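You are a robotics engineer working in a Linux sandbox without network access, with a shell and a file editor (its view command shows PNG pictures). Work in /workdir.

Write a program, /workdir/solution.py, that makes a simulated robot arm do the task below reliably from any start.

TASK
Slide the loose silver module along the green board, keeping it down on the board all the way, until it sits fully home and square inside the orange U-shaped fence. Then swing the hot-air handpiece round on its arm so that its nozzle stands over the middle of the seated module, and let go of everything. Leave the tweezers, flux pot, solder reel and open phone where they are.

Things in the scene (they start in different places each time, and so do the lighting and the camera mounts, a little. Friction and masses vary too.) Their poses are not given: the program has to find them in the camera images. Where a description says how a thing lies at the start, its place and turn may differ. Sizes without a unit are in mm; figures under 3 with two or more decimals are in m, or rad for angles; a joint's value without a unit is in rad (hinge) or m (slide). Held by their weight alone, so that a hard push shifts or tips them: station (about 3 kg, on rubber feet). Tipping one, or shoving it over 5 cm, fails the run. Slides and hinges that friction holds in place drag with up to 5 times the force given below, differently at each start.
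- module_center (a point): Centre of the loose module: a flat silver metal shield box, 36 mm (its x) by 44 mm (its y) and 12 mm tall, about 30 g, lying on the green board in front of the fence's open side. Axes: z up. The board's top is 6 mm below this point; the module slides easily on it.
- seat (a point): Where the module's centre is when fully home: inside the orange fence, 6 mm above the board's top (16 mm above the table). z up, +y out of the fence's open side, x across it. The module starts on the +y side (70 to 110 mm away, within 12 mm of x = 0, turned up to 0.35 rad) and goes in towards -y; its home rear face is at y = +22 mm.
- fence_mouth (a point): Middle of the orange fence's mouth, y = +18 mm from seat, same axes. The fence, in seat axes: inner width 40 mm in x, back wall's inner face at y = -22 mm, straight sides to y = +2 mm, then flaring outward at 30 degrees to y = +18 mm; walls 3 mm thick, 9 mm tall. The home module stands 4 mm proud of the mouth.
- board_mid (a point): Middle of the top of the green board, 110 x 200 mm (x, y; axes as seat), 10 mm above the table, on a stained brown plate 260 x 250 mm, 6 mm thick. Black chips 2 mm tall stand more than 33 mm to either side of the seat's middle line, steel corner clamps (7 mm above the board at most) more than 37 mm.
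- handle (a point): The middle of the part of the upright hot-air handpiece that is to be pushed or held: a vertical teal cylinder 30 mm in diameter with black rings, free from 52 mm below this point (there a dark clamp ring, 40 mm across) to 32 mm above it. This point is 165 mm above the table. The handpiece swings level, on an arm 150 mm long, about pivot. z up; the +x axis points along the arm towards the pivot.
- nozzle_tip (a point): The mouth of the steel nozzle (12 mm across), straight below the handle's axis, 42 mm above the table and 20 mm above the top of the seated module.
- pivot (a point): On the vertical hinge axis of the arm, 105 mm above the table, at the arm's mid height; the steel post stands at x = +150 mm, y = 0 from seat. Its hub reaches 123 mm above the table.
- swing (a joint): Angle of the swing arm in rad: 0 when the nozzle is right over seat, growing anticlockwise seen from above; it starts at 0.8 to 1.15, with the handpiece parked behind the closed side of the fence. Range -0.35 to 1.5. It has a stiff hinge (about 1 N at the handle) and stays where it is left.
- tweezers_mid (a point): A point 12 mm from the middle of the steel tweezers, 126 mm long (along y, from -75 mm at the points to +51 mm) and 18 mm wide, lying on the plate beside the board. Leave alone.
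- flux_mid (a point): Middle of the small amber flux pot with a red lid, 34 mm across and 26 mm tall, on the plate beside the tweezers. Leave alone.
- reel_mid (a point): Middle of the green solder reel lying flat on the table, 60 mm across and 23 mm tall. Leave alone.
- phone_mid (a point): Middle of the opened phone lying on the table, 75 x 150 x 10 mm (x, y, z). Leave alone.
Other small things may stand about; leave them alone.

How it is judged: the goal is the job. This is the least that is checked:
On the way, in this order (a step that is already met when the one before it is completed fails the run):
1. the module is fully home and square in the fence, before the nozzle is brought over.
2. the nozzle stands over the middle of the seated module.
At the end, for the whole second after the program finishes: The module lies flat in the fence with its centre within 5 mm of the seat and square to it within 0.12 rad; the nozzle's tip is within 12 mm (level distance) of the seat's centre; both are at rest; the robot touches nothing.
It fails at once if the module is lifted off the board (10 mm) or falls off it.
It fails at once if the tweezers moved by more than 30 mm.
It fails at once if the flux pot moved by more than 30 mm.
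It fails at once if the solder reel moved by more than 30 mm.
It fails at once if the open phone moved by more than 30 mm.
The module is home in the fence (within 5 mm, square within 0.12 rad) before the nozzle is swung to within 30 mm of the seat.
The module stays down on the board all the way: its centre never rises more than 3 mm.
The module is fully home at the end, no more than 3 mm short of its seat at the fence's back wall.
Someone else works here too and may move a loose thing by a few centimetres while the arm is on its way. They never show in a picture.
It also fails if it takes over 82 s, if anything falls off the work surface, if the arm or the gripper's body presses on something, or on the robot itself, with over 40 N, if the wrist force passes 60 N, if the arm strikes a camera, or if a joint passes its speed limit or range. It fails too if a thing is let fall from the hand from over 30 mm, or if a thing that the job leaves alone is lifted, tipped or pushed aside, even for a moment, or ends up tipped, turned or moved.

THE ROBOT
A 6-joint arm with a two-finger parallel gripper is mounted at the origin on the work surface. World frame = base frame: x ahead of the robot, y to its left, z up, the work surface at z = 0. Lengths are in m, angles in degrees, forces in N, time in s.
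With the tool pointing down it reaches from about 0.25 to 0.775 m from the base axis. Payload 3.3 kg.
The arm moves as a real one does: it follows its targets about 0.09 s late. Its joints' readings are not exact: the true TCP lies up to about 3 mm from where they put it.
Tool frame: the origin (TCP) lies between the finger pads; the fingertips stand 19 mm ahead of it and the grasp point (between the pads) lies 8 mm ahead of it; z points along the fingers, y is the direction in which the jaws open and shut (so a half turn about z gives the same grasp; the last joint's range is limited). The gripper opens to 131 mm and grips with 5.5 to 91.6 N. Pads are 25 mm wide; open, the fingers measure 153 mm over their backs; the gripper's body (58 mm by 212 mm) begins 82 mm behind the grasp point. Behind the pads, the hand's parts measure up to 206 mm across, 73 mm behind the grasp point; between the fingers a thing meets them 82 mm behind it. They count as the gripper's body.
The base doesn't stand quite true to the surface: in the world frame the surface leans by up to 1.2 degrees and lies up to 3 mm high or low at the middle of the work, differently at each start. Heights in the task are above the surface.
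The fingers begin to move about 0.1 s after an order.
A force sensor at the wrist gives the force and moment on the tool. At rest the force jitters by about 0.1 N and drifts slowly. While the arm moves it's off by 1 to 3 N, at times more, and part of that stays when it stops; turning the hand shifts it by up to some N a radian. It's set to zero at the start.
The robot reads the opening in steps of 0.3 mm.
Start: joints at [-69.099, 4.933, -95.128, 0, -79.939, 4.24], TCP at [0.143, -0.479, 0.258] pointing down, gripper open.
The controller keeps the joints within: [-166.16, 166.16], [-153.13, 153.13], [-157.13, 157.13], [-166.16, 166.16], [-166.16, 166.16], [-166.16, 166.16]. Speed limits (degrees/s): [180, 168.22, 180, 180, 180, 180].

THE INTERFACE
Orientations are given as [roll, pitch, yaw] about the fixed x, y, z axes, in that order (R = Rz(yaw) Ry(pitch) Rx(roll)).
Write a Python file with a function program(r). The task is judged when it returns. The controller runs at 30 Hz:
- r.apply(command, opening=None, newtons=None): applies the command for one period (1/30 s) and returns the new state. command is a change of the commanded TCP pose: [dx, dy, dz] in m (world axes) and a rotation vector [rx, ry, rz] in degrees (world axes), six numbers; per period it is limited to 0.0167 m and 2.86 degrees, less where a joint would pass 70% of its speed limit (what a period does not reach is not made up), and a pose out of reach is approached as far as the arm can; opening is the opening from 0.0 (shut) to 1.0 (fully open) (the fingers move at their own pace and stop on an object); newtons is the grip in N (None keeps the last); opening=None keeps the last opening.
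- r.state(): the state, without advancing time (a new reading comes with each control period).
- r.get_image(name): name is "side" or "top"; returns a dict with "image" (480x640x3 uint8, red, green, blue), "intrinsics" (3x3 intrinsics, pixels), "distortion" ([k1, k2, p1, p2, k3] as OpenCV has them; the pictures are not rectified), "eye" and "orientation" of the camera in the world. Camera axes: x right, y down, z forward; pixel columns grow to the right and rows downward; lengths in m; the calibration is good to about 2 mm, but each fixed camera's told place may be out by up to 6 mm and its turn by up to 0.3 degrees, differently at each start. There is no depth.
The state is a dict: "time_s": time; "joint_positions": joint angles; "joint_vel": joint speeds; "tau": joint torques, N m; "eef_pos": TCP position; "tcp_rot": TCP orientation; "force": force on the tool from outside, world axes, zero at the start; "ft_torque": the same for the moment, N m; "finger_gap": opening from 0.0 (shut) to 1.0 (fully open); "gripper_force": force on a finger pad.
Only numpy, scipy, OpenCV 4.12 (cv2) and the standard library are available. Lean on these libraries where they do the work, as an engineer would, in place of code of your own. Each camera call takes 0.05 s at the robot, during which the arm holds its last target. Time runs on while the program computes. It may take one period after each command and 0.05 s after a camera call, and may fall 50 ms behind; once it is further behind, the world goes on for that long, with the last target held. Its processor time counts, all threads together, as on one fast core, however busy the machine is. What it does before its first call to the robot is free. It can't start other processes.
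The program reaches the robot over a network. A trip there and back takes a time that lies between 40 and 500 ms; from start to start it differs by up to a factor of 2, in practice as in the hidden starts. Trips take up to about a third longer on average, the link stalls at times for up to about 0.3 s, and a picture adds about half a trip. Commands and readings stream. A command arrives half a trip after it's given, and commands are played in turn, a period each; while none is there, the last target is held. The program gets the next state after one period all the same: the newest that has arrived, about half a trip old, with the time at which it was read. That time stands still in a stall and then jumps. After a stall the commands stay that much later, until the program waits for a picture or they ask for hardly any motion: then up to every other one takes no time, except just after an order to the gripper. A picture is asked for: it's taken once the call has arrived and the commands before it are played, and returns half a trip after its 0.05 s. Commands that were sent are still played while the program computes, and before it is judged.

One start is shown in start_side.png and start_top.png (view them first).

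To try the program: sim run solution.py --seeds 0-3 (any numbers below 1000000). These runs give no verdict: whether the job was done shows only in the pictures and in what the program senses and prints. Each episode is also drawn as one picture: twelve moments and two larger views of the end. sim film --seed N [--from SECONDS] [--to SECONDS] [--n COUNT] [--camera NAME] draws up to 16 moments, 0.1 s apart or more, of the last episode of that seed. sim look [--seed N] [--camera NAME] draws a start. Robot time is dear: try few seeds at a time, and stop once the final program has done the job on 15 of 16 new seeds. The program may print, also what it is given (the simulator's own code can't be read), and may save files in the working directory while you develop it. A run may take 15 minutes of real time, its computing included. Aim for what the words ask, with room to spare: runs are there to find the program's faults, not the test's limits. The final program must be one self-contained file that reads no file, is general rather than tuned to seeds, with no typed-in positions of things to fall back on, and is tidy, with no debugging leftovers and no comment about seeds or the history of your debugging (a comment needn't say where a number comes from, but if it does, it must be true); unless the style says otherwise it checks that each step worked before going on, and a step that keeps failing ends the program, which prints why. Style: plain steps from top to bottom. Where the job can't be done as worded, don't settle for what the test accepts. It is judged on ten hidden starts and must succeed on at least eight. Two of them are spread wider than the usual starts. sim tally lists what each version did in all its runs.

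View /workdir/start_side.png

View /workdir/start_top.png

```bash
cd /workdir; ls -la; sim --help; sim run --help; sim look --help; sim film --help; python3 -c "import sys,cv2,scipy;print(sys.version,cv2.__version__,scipy.__version__)"; nproc
```

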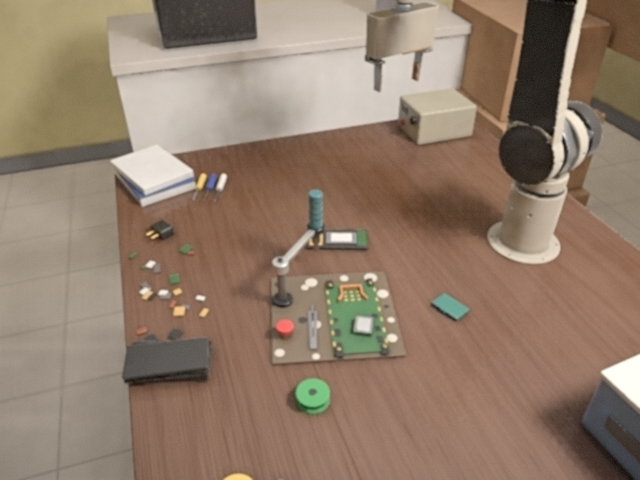

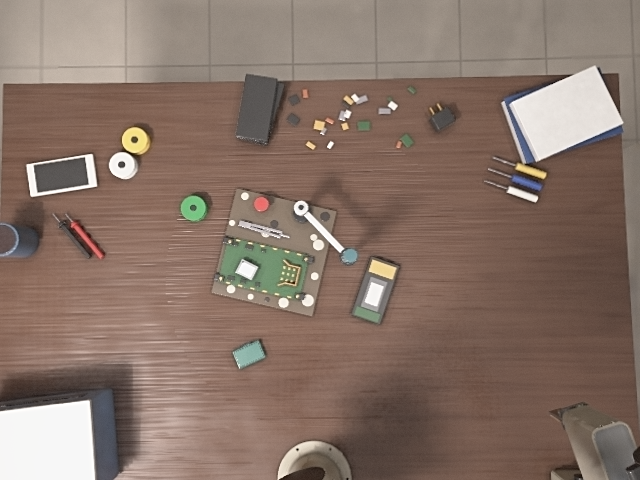

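```text
total 752
drwxr-xr-x  3 agent agent   4096 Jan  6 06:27 .
drwxr-xr-x 23 root  root    4096 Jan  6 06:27 ..
drwxr-xr-x  2 agent agent   4096 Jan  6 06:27 pics
-rw-r--r--  1 agent agent 376580 Jan  1  1970 start_side.png
-rw-r--r--  1 agent agent 379846 Jan  1  1970 start_top.png
usage: sim [-h] {run,look,film,tally} ...

positional arguments:
  {run,look,film,tally}

options:
  -h, --help            show this help message and exit
usage: sim run [-h] [--seeds SEEDS] [--film] program

positional arguments:
  program

options:
  -h, --help     show this help message and exit
  --seeds SEEDS
  --film
usage: sim look [-h] [--seed SEED] [--camera CAMERA]

options:
  -h, --help       show this help message and exit
  --seed SEED
  --camera CAMERA
usage: sim film [-h] [--seed SEED] [--from START] [--to STOP] [--n N]
                [--camera CAMERA]

options:
  -h, --help       show this help message and exit
  --seed SEED
  --from START
  --to STOP
  --n N
  --camera CAMERA
3.13.15 (main, Aug  5 2026, 12:25:43) [GCC 15.3.0] 4.12.0 1.16.1
4
```

```bash
cd /workdir; mkdir -p data; cat > cap.py <<'E'
import numpy as np, pickle, os, time
def program(r):
    s=r.state(); print(s)
    d={'s':s}
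    for n in ('top','side'):
        d[n]=[r.get_image(n) for _ in range(2)]
        print({k:v for k,v in d[n][0].items() if k!='image'}, r.state()['time_s'])
    k=len(os.listdir('data'))
    pickle.dump(d,open('data/c_%d.pkl'%int(abs(d['top'][0]['eye'][0])*1e7),'wb'))
E
time sim run cap.py --seeds 0-7; ls data pics; sim tally
```

```text
seed 0: ran (1.9 s)
  peaks (forces smoothed over 0.04 s; joint_speed as a share of its limit): {'wrist_N': 0.04, 'joint_speed': 0.0}
  printed:
    {'time_s': 0.0, 'joint_positions': array([-6.90987125e+01,  4.95535274e+00, -9.51559725e+01,  6.49960575e-03,
           -7.99393730e+01,  4.23949919e+00]), 'joint_vel': array([ 3.84550650e-02, -1.74552253e-02, -4.88190852e-02, -2.88865770e-02,
           -4.89147292e-02,  4.44063145e-05]), 'tau': array([-1.05088017e-01, -2.79710551e+01,  2.31278425e+01, -9.85674213e-01,
            3.45734649e-02,  7.14460018e-03]), 'eef_pos': array([ 0.14332001, -0.47878896,  0.25708016]), 'tcp_rot': array([-1.79997367e+02,  5.10325957e-02, -7.33393488e+01]), 'force': array([0., 0., 0.]), 'ft_torque': array([-5.01934582e-05, -7.06237992e-04,  4.27210706e-04]), 'gripper_force': 0.0, 'finger_gap': 0.9993901509376429}
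    {'intrinsics': array([[524.16202677,   0.        , 310.75370866],
           [  0.        , 524.16202677, 237.54156611],
           [  0.        ,   0.        ,   1.        ]]), 'distortion': array([0.03988765, 0.        , 0.        , 0.        , 0.        ]), 'eye': array([ 0.46502102, -0.03393187,  1.25870933]), 'orientation': array([-175.7579091 ,    0.51313443,  -90.42144191])} 0.25
    {'intrinsics': array([[551.96071171,   0.        , 316.00943748],
           [  0.        , 551.96071171, 238.28585335],
           [  0.        ,   0.        ,   1.        ]]), 'distortion': array([-0.01037764,  0.        ,  0.        ,  0.        ,  0.        ]), 'eye': array([0.79627091, 0.85386655, 0.80857864]), 'orientation': array([-127.10523726,   -1.19285944,  165.27990679])} 0.575
seed 1: ran (1.77 s)
  peaks (forces smoothed over 0.04 s; joint_speed as a share of its limit): {'wrist_N': 0.02, 'joint_speed': 0.0}
  printed:
    {'time_s': 0.0, 'joint_positions': array([-6.90991099e+01,  4.95569040e+00, -9.51563303e+01,  5.87302903e-03,
           -7.99391725e+01,  4.23997017e+00]), 'joint_vel': array([-0.00892304,  0.01288904, -0.07331801, -0.03176026,  0.0703921 ,
            0.05356256]), 'tau': array([ 3.59203533e-01, -2.82056597e+01,  1.91523507e+01, -9.14368415e-01,
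            3.45375581e-02,  1.67223085e-02]), 'eef_pos': array([ 0.14331286, -0.47878986,  0.25707487]), 'tcp_rot': array([-1.79998019e+02,  5.14806466e-02, -7.33401078e+01]), 'force': array([0., 0., 0.]), 'ft_torque': array([0.0081857 , 0.00545682, 0.00308446]), 'gripper_force': 0.0, 'finger_gap': 0.9993901509376429}
    {'intrinsics': array([[524.16202677,   0.        , 310.75370866],
           [  0.        , 524.16202677, 237.54156611],
           [  0.        ,   0.        ,   1.        ]]), 'distortion': array([0.03988765, 0.        , 0.        , 0.        , 0.        ]), 'eye': array([ 0.46825143, -0.00794534,  1.27849611]), 'orientation': array([-1.76119897e+02,  5.37241179e-02, -9.11552333e+01])} 0.2167
    {'intrinsics': array([[551.96071171,   0.        , 316.00943748],
           [  0.        , 551.96071171, 238.28585335],
           [  0.        ,   0.        ,   1.        ]]), 'distortion': array([-0.01037764,  0.        ,  0.        ,  0.        ,  0.        ]), 'eye': array([0.8089446 , 0.87802973, 0.80529833]), 'orientation': array([-1.26619322e+02,  1.17271145e-01,  1.63554263e+02])} 0.4417
seed 2: ran (1.81 s)
  peaks (forces smoothed over 0.04 s; joint_speed as a share of its limit): {'wrist_N': 0.03, 'joint_speed': 0.0}
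  printed:
    {'time_s': 0.0, 'joint_positions': array([-6.90981392e+01,  4.95553257e+00, -9.51561097e+01,  6.59309828e-03,
           -7.99395654e+01,  4.24012786e+00]), 'joint_vel': array([-0.01151865, -0.02390112,  0.02197836,  0.02686502,  0.06612745,
           -0.03499756]), 'tau': array([-2.10282029e-01, -2.19063620e+01,  2.31346101e+01, -1.00210083e+00,
            4.03723023e-02, -1.28527963e-02]), 'eef_pos': array([ 0.14332452, -0.4787853 ,  0.25707741]), 'tcp_rot': array([-1.79997313e+02,  5.15475232e-02, -7.33394205e+01]), 'force': array([0., 0., 0.]), 'ft_torque': array([-0.00012566,  0.0011892 ,  0.00089677]), 'gripper_force': 0.0, 'finger_gap': 0.9993901509376429}
    {'intrinsics': array([[524.16202677,   0.        , 310.75370866],
           [  0.        , 524.16202677, 237.54156611],
           [  0.        ,   0.        ,   1.        ]]), 'distortion': array([0.03988765, 0.        , 0.        , 0.        , 0.        ]), 'eye': array([ 0.4539982 , -0.0101828 ,  1.28179293]), 'orientation': array([-175.23616001,   -0.69121947,  -89.16748063])} 0.225
    {'intrinsics': array([[551.96071171,   0.        , 316.00943748],
           [  0.        , 551.96071171, 238.28585335],
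           [  0.        ,   0.        ,   1.        ]]), 'distortion': array([-0.01037764,  0.        ,  0.        ,  0.        ,  0.        ]), 'eye': array([0.78889026, 0.86943781, 0.84507312]), 'orientation': array([-128.35510543,   -0.2029203 ,  166.18020875])} 0.475
seed 3: ran (1.75 s)
  peaks (forces smoothed over 0.04 s; joint_speed as a share of its limit): {'wrist_N': 0.04, 'joint_speed': 0.0}
  printed:
    {'time_s': 0.0, 'joint_positions': array([-6.90980320e+01,  4.95584663e+00, -9.51562588e+01,  6.85238103e-03,
           -7.99387428e+01,  4.23988133e+00]), 'joint_vel': array([-0.02473812,  0.03098696,  0.0468733 ,  0.0537971 , -0.04233892,
           -0.02510506]), 'tau': array([-4.47656319e-01, -2.84951766e+01,  2.30333158e+01, -1.02253665e+00,
            1.47274606e-03, -2.53717641e-03]), 'eef_pos': array([ 0.14332803, -0.47878777,  0.25707324]), 'tcp_rot': array([-1.79997032e+02,  5.12078587e-02, -7.33391122e+01]), 'force': array([0., 0., 0.]), 'ft_torque': array([-0.00644415,  0.00100933,  0.00491254]), 'gripper_force': 0.0, 'finger_gap': 0.9993901509376429}
    {'intrinsics': array([[524.16202677,   0.        , 310.75370866],
           [  0.        , 524.16202677, 237.54156611],
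           [  0.        ,   0.        ,   1.        ]]), 'distortion': array([0.03988765, 0.        , 0.        , 0.        , 0.        ]), 'eye': array([ 0.44610112, -0.0165672 ,  1.27944078]), 'orientation': array([-176.00881631,    0.81299772,  -88.6455793 ])} 0.2083
    {'intrinsics': array([[551.96071171,   0.        , 316.00943748],
           [  0.        , 551.96071171, 238.28585335],
           [  0.        ,   0.        ,   1.        ]]), 'distortion': array([-0.01037764,  0.        ,  0.        ,  0.        ,  0.        ]), 'eye': array([0.75964549, 0.8820609 , 0.80430525]), 'orientation': array([-125.61850904,    0.66548396,  165.47374501])} 0.4333
seed 4: ran (1.9 s)
  peaks (forces smoothed over 0.04 s; joint_speed as a share of its limit): {'wrist_N': 0.02, 'joint_speed': 0.0}
  printed:
    {'time_s': 0.0, 'joint_positions': array([-6.90989803e+01,  4.95587795e+00, -9.51561238e+01,  6.23912134e-03,
           -7.99390231e+01,  4.23985950e+00]), 'joint_vel': array([-0.00091922,  0.01886421, -0.00742667, -0.02131479, -0.02826616,
            0.01470027]), 'tau': array([ 2.87801196e-01, -2.22425860e+01,  2.30525064e+01, -9.22295565e-01,
           -1.36338392e-02, -9.79956699e-03]), 'eef_pos': array([ 0.14331667, -0.47879086,  0.25707459]), 'tcp_rot': array([-1.79997647e+02,  5.13394069e-02, -7.33399314e+01]), 'force': array([0., 0., 0.]), 'ft_torque': array([ 0.00114314, -0.00213805,  0.01000505]), 'gripper_force': 0.0, 'finger_gap': 0.9993901509376429}
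    {'intrinsics': array([[524.16202677,   0.        , 310.75370866],
           [  0.        , 524.16202677, 237.54156611],
           [  0.        ,   0.        ,   1.        ]]), 'distortion': array([0.03988765, 0.        , 0.        , 0.        , 0.        ]), 'eye': array([ 0.46321466, -0.01792246,  1.28465351]), 'orientation': array([-175.63437687,    0.66104188,  -89.31926862])} 0.2667
    {'intrinsics': array([[551.96071171,   0.        , 316.00943748],
           [  0.        , 551.96071171, 238.28585335],
           [  0.        ,   0.        ,   1.        ]]), 'distortion': array([-0.01037764,  0.        ,  0.        ,  0.        ,  0.        ]), 'eye': array([0.82088489, 0.85291046, 0.82198239]), 'orientation': array([-126.71270436,   -0.9699359 ,  162.42159303])} 0.5667
seed 5: ran (1.87 s)
  peaks (forces smoothed over 0.04 s; joint_speed as a share of its limit): {'wrist_N': 0.02, 'joint_speed': 0.0}
  printed:
    {'time_s': 0.0, 'joint_positions': array([-6.90983542e+01,  4.95521804e+00, -9.51562128e+01,  6.24201831e-03,
           -7.99393955e+01,  4.23962323e+00]), 'joint_vel': array([ 0.00964603,  0.0656601 , -0.02028226, -0.05984538, -0.01341332,
            0.00063911]), 'tau': array([-1.78297594e-01, -2.18188775e+01,  2.31408149e+01, -9.78984569e-01,
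            3.53340616e-02,  8.41549590e-03]), 'eef_pos': array([ 0.14332101, -0.47878693,  0.25707961]), 'tcp_rot': array([-1.79997629e+02,  5.11416702e-02, -7.33390695e+01]), 'force': array([0., 0., 0.]), 'ft_torque': array([-0.00962877, -0.00338654, -0.00082147]), 'gripper_force': 0.0, 'finger_gap': 0.9993901509376429}
    {'intrinsics': array([[524.16202677,   0.        , 310.75370866],
           [  0.        , 524.16202677, 237.54156611],
           [  0.        ,   0.        ,   1.        ]]), 'distortion': array([0.03988765, 0.        , 0.        , 0.        , 0.        ]), 'eye': array([ 0.4575023 , -0.01929345,  1.26751805]), 'orientation': array([-1.76040514e+02, -2.45096343e-02, -9.09278819e+01])} 0.25
    {'intrinsics': array([[551.96071171,   0.        , 316.00943748],
           [  0.        , 551.96071171, 238.28585335],
           [  0.        ,   0.        ,   1.        ]]), 'distortion': array([-0.01037764,  0.        ,  0.        ,  0.        ,  0.        ]), 'eye': array([0.77889498, 0.85968695, 0.83032202]), 'orientation': array([-127.1754817 ,    0.9119626 ,  164.24453131])} 0.55
seed 6: ran (1.75 s)
  peaks (forces smoothed over 0.04 s; joint_speed as a share of its limit): {'wrist_N': 0.03, 'joint_speed': 0.0}
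  printed:
    {'time_s': 0.0, 'joint_positions': array([-6.90991884e+01,  4.95536708e+00, -9.51561977e+01,  6.00999521e-03,
           -7.99395237e+01,  4.24009529e+00]), 'joint_vel': array([-0.04264801,  0.05044478, -0.00196326, -0.03758455, -0.02291558,
           -0.00317533]), 'tau': array([ 2.47120413e-01, -2.81068316e+01,  2.31081036e+01, -9.07289739e-01,
            4.78139238e-02,  8.01028706e-03]), 'eef_pos': array([ 0.14331258, -0.47878888,  0.25707864]), 'tcp_rot': array([-1.79997877e+02,  5.13861377e-02, -7.33403353e+01]), 'force': array([0., 0., 0.]), 'ft_torque': array([ 0.00119095, -0.00644372,  0.00444318]), 'gripper_force': 0.0, 'finger_gap': 0.9993901509376429}
    {'intrinsics': array([[524.16202677,   0.        , 310.75370866],
           [  0.        , 524.16202677, 237.54156611],
           [  0.        ,   0.        ,   1.        ]]), 'distortion': array([0.03988765, 0.        , 0.        , 0.        , 0.        ]), 'eye': array([ 0.50233653, -0.0279277 ,  1.27374529]), 'orientation': array([-1.77480460e+02,  6.41505660e-02, -8.92700678e+01])} 0.2083
    {'intrinsics': array([[551.96071171,   0.        , 316.00943748],
           [  0.        , 551.96071171, 238.28585335],
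           [  0.        ,   0.        ,   1.        ]]), 'distortion': array([-0.01037764,  0.        ,  0.        ,  0.        ,  0.        ]), 'eye': array([0.80770543, 0.86055565, 0.81130511]), 'orientation': array([-125.70821892,   -1.93572572,  164.29491439])} 0.4333
seed 7: ran (1.75 s)
  peaks (forces smoothed over 0.04 s; joint_speed as a share of its limit): {'wrist_N': 0.03, 'joint_speed': 0.0}
  printed:
    {'time_s': 0.0, 'joint_positions': array([-6.90983459e+01,  4.95548623e+00, -9.51563752e+01,  6.36556301e-03,
           -7.99393161e+01,  4.23969024e+00]), 'joint_vel': array([-0.02007661,  0.00182128, -0.01479665,  0.00542758,  0.02904488,
           -0.01834109]), 'tau': array([-3.54608878e-01, -2.79503991e+01,  1.91724465e+01, -9.82952696e-01,
            2.69938479e-02, -2.48723328e-02]), 'eef_pos': array([ 0.14332144, -0.47878588,  0.25707585]), 'tcp_rot': array([-1.79997534e+02,  5.15008640e-02, -7.33391498e+01]), 'force': array([0., 0., 0.]), 'ft_torque': array([ 0.00759344, -0.00264675, -0.00701106]), 'gripper_force': 0.0, 'finger_gap': 0.9993901509376429}
    {'intrinsics': array([[524.16202677,   0.        , 310.75370866],
           [  0.        , 524.16202677, 237.54156611],
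           [  0.        ,   0.        ,   1.        ]]), 'distortion': array([0.03988765, 0.        , 0.        , 0.        , 0.        ]), 'eye': array([ 0.43205781, -0.03926012,  1.26141352]), 'orientation': array([-174.4338917 ,    1.72130521,  -88.27801707])} 0.2083
    {'intrinsics': array([[551.96071171,   0.        , 316.00943748],
           [  0.        , 551.96071171, 238.28585335],
           [  0.        ,   0.        ,   1.        ]]), 'distortion': array([-0.01037764,  0.        ,  0.        ,  0.        ,  0.        ]), 'eye': array([0.76982237, 0.84514329, 0.83434555]), 'orientation': array([-129.31929895,    1.54451131,  163.26809639])} 0.4333
8 run
data:
c_4320578.pkl
c_4461011.pkl
c_4539982.pkl
c_4575023.pkl
c_4632146.pkl
c_4650210.pkl
c_4682514.pkl
c_5023365.pkl

pics:
version 1, cap.py: 8 runs, on seeds 0-7; peak wrist force 0 N, highest fall 0 mm, largest shift of a thing to be left alone 0 mm
The program as it stands hasn't run.

real	0m9.481s
user	0m0.030s
sys	0m0.008s
```

```bash
cd /workdir; cat > v.py <<'E'
import pickle,glob,cv2,numpy as np
from scipy.spatial.transform import Rotation as R
fs=['4650210','4682514','4539982','4461011','4632146','4575023','5023365','4320578']
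D=[pickle.load(open('data/c_%s.pkl'%f,'rb')) for f in fs]
def proj(c,P):
    Rm=R.from_euler('xyz',c['orientation'],degrees=True).as_matrix()
    p=(np.atleast_2d(P)-c['eye'])@Rm; x=p[:,:2]/p[:,2:]; x=x*(1+c['distortion'][0]*(x**2).sum(1,keepdims=True))
    return x*c['intrinsics'][0,0]+c['intrinsics'][:2,2]
if __name__=='__main__':
  for n in ('top','side'):
    cv2.imwrite('pics/all_%s.png'%n,np.vstack([np.hstack([d[n][0]['image'][...,::-1] for d in D[i:i+3]]) for i in (1,4)]))
  T=[]
  for n,(x,y) in (('top',(200,170)),('side',(250,180))):
    T.append(cv2.resize(D[0][n][0]['image'][y:y+190,x:x+180,::-1],None,fx=5,fy=5,interpolation=cv2.INTER_CUBIC))
  cv2.imwrite('pics/z.png',np.hstack(T))
  print(np.std(D[0]['top'][0]['image'].astype(float)-D[0]['top'][1]['image']))
E
python3 v.py
```

View /workdir/pics/z.png

View /workdir/pics/all_top.png

View /workdir/pics/all_side.png

```text
2.1257147367048117
```

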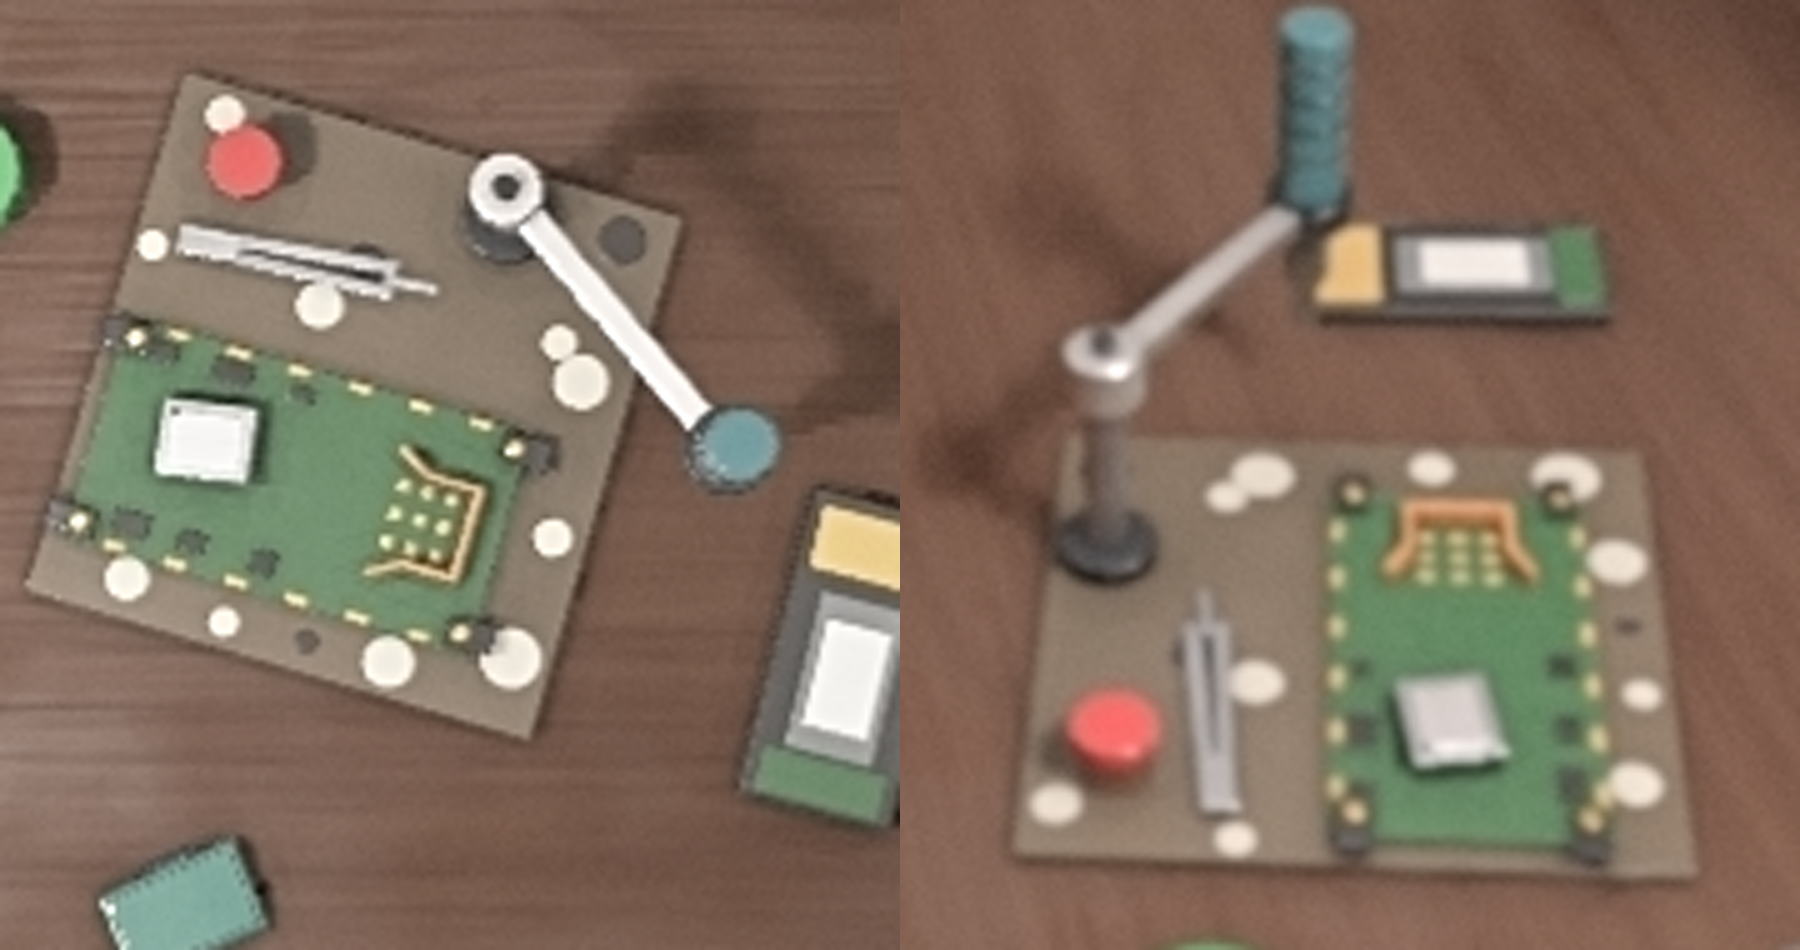

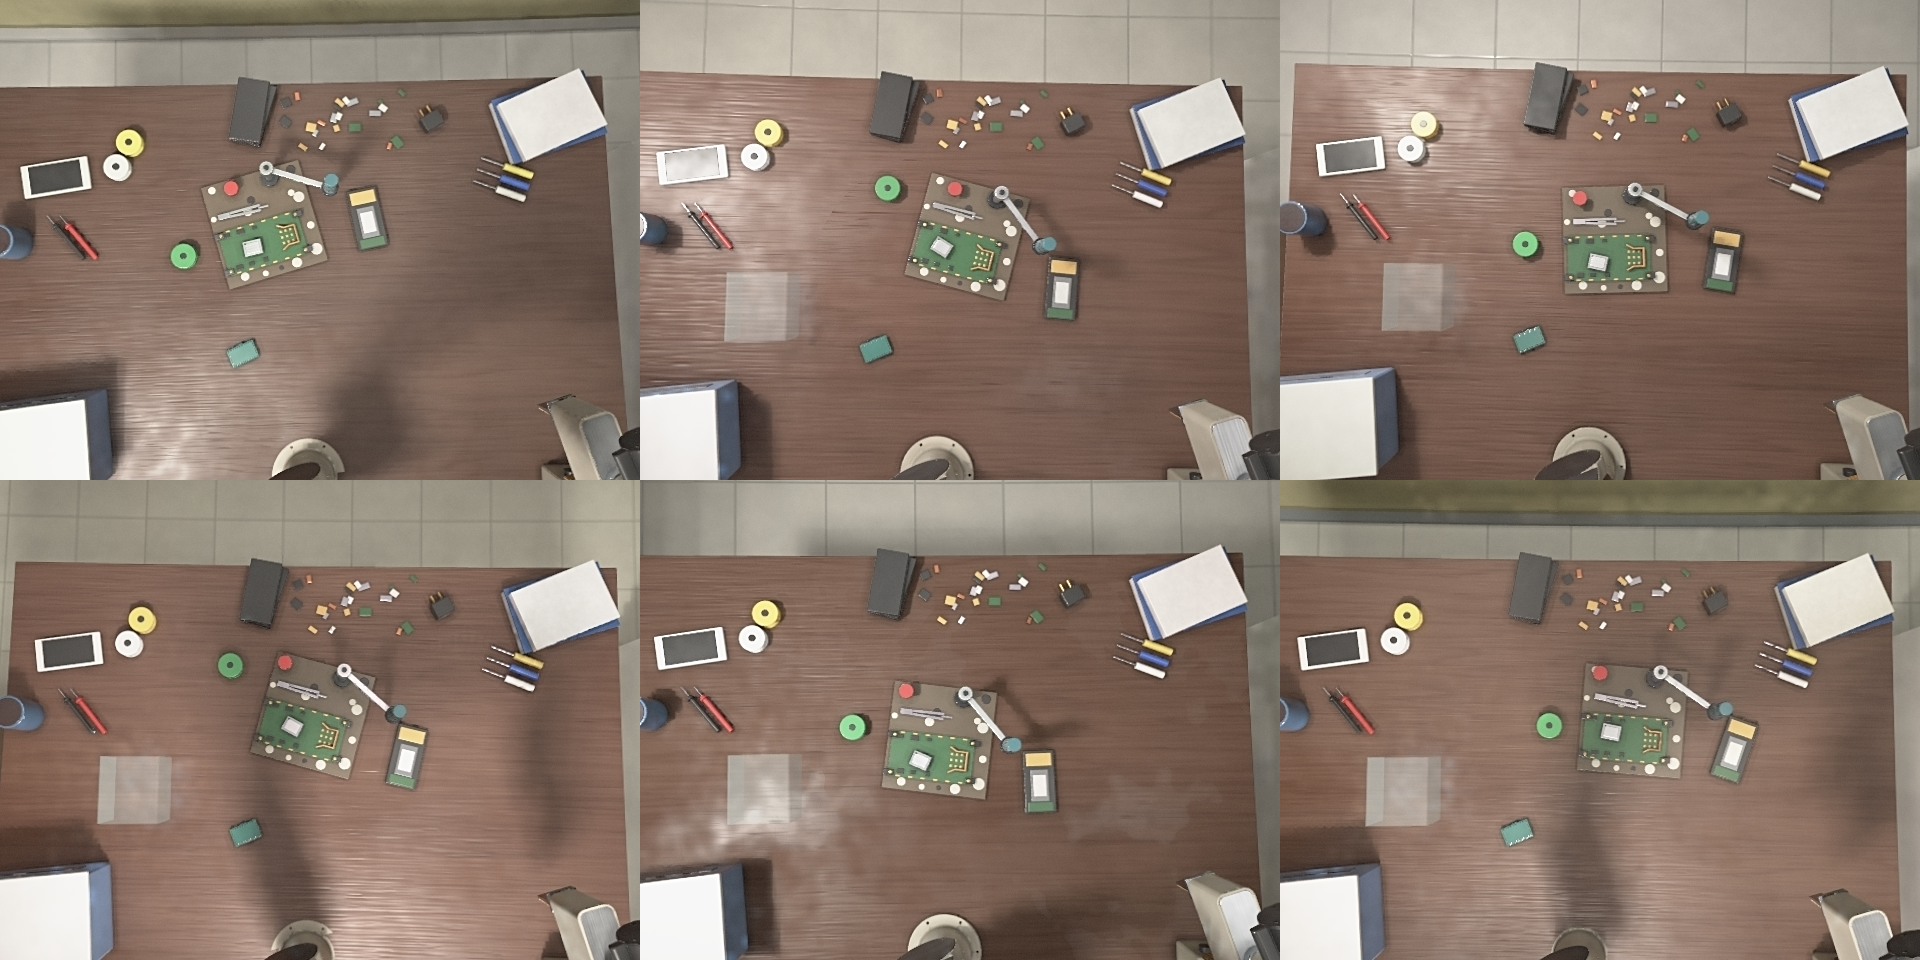

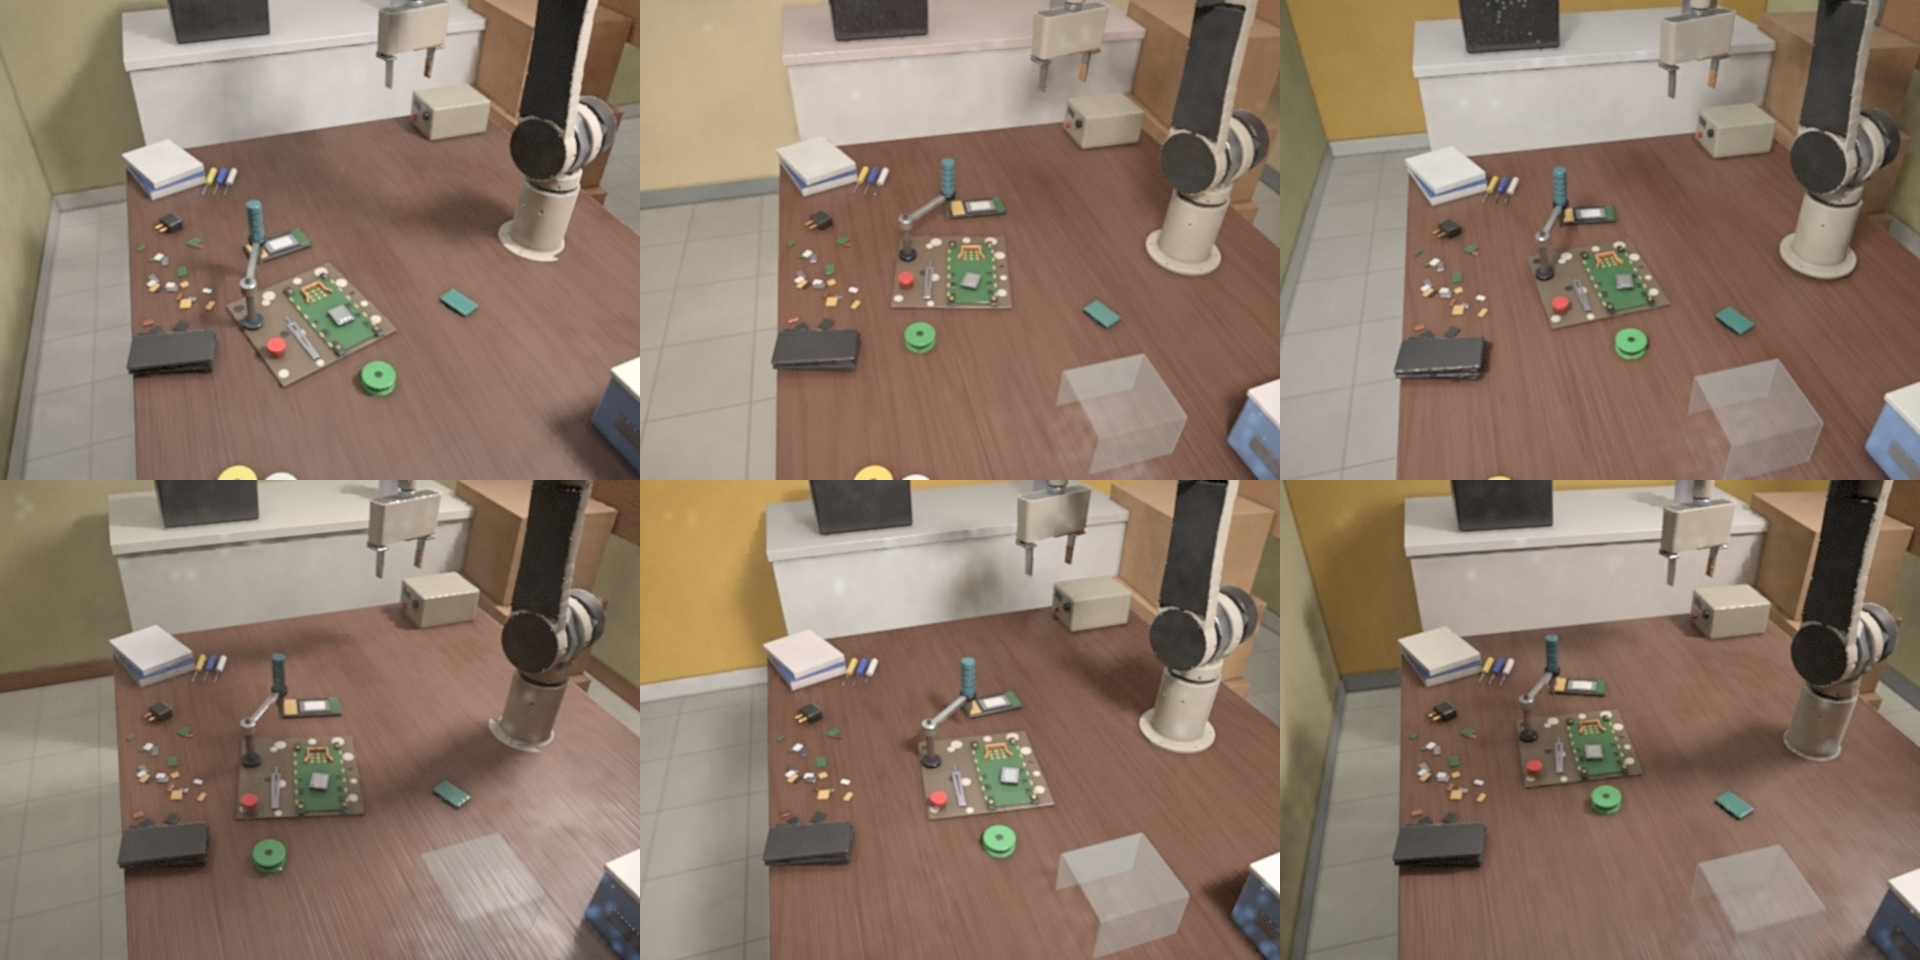

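```bash
cd /workdir; cat > o.py <<'E'
from v import *
def ortho(c,x,y,yaw,z,ext,res):
    gx,gy=np.meshgrid(np.arange(ext[0],ext[1],res),np.arange(ext[2],ext[3],res))
    P=np.stack([x+gx*np.cos(yaw)-gy*np.sin(yaw),y+gx*np.sin(yaw)+gy*np.cos(yaw),gx*0+z],-1)
    uv=proj(c,P.reshape(-1,3)).reshape(*gx.shape,2).astype('f4')
    return cv2.remap(c['image'],uv,None,cv2.INTER_CUBIC)
rows={'top':[],'side':[]}
for d in D:
  for n in rows:
    c=d[n][0]
    o=ortho(c,0,0,0,.01,(.3,.8,-.3,.3),.001).astype('f4')
    g=(o[...,1]-np.maximum(o[...,0],o[...,2]))/o.sum(2)
    m=cv2.morphologyEx((g>.03).astype('u1'),cv2.MORPH_CLOSE,np.ones((9,9)))
    cs,_=cv2.findContours(m,0,1); k=max(cs,key=cv2.contourArea)
    (x,y),(w,h),a=cv2.minAreaRect(k)
    if w>h: w,h,a=h,w,a-90
    print(n,np.round([300+x,y-300,w,h,a],1))
    rows[n].append(ortho(c,.3+x/1e3,y/1e3-.3,np.radians(a),.01,(-.07,.07,-.12,.12),.0004))
cv2.imwrite('pics/z.png',np.vstack([np.hstack(rows[n][:5]) for n in rows])[...,::-1])
E
python3 o.py
```

View /workdir/pics/z.png

```text
top [489.6  99.9 109.8 200.9 -17. ]
side [483.1  98.7 106.8 197.6 -16.4]
top [544.2 107.4 109.9 200.4  15.1]
side [549.1 102.  109.5 198.2  15. ]
top [524.9 -39.  109.9 200.8 -14. ]
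side [530.7 -26.7 104.4 194.7 -13.3]
top [486.5 -41.2 109.2 199.9   2.8]
side [486.9 -33.1 106.2 202.1   1.9]
top [529.5  19.7 109.6 199.  -14.6]
side [535.6  22.2 103.3 196.2 -14. ]
top [450.8  27.6 110.2 199.8  -7.8]
side [453.6  30.2 104.7 194.8  -6.9]
top [ 509.9 -108.1  107.4  199.    -5. ]
side [ 510.8 -101.3  104.3  198.8   -4.6]
top [511.3  73.9 109.6 199.6  -9. ]
side [514.6  75.9 108.3 197.8  -9.2]
```

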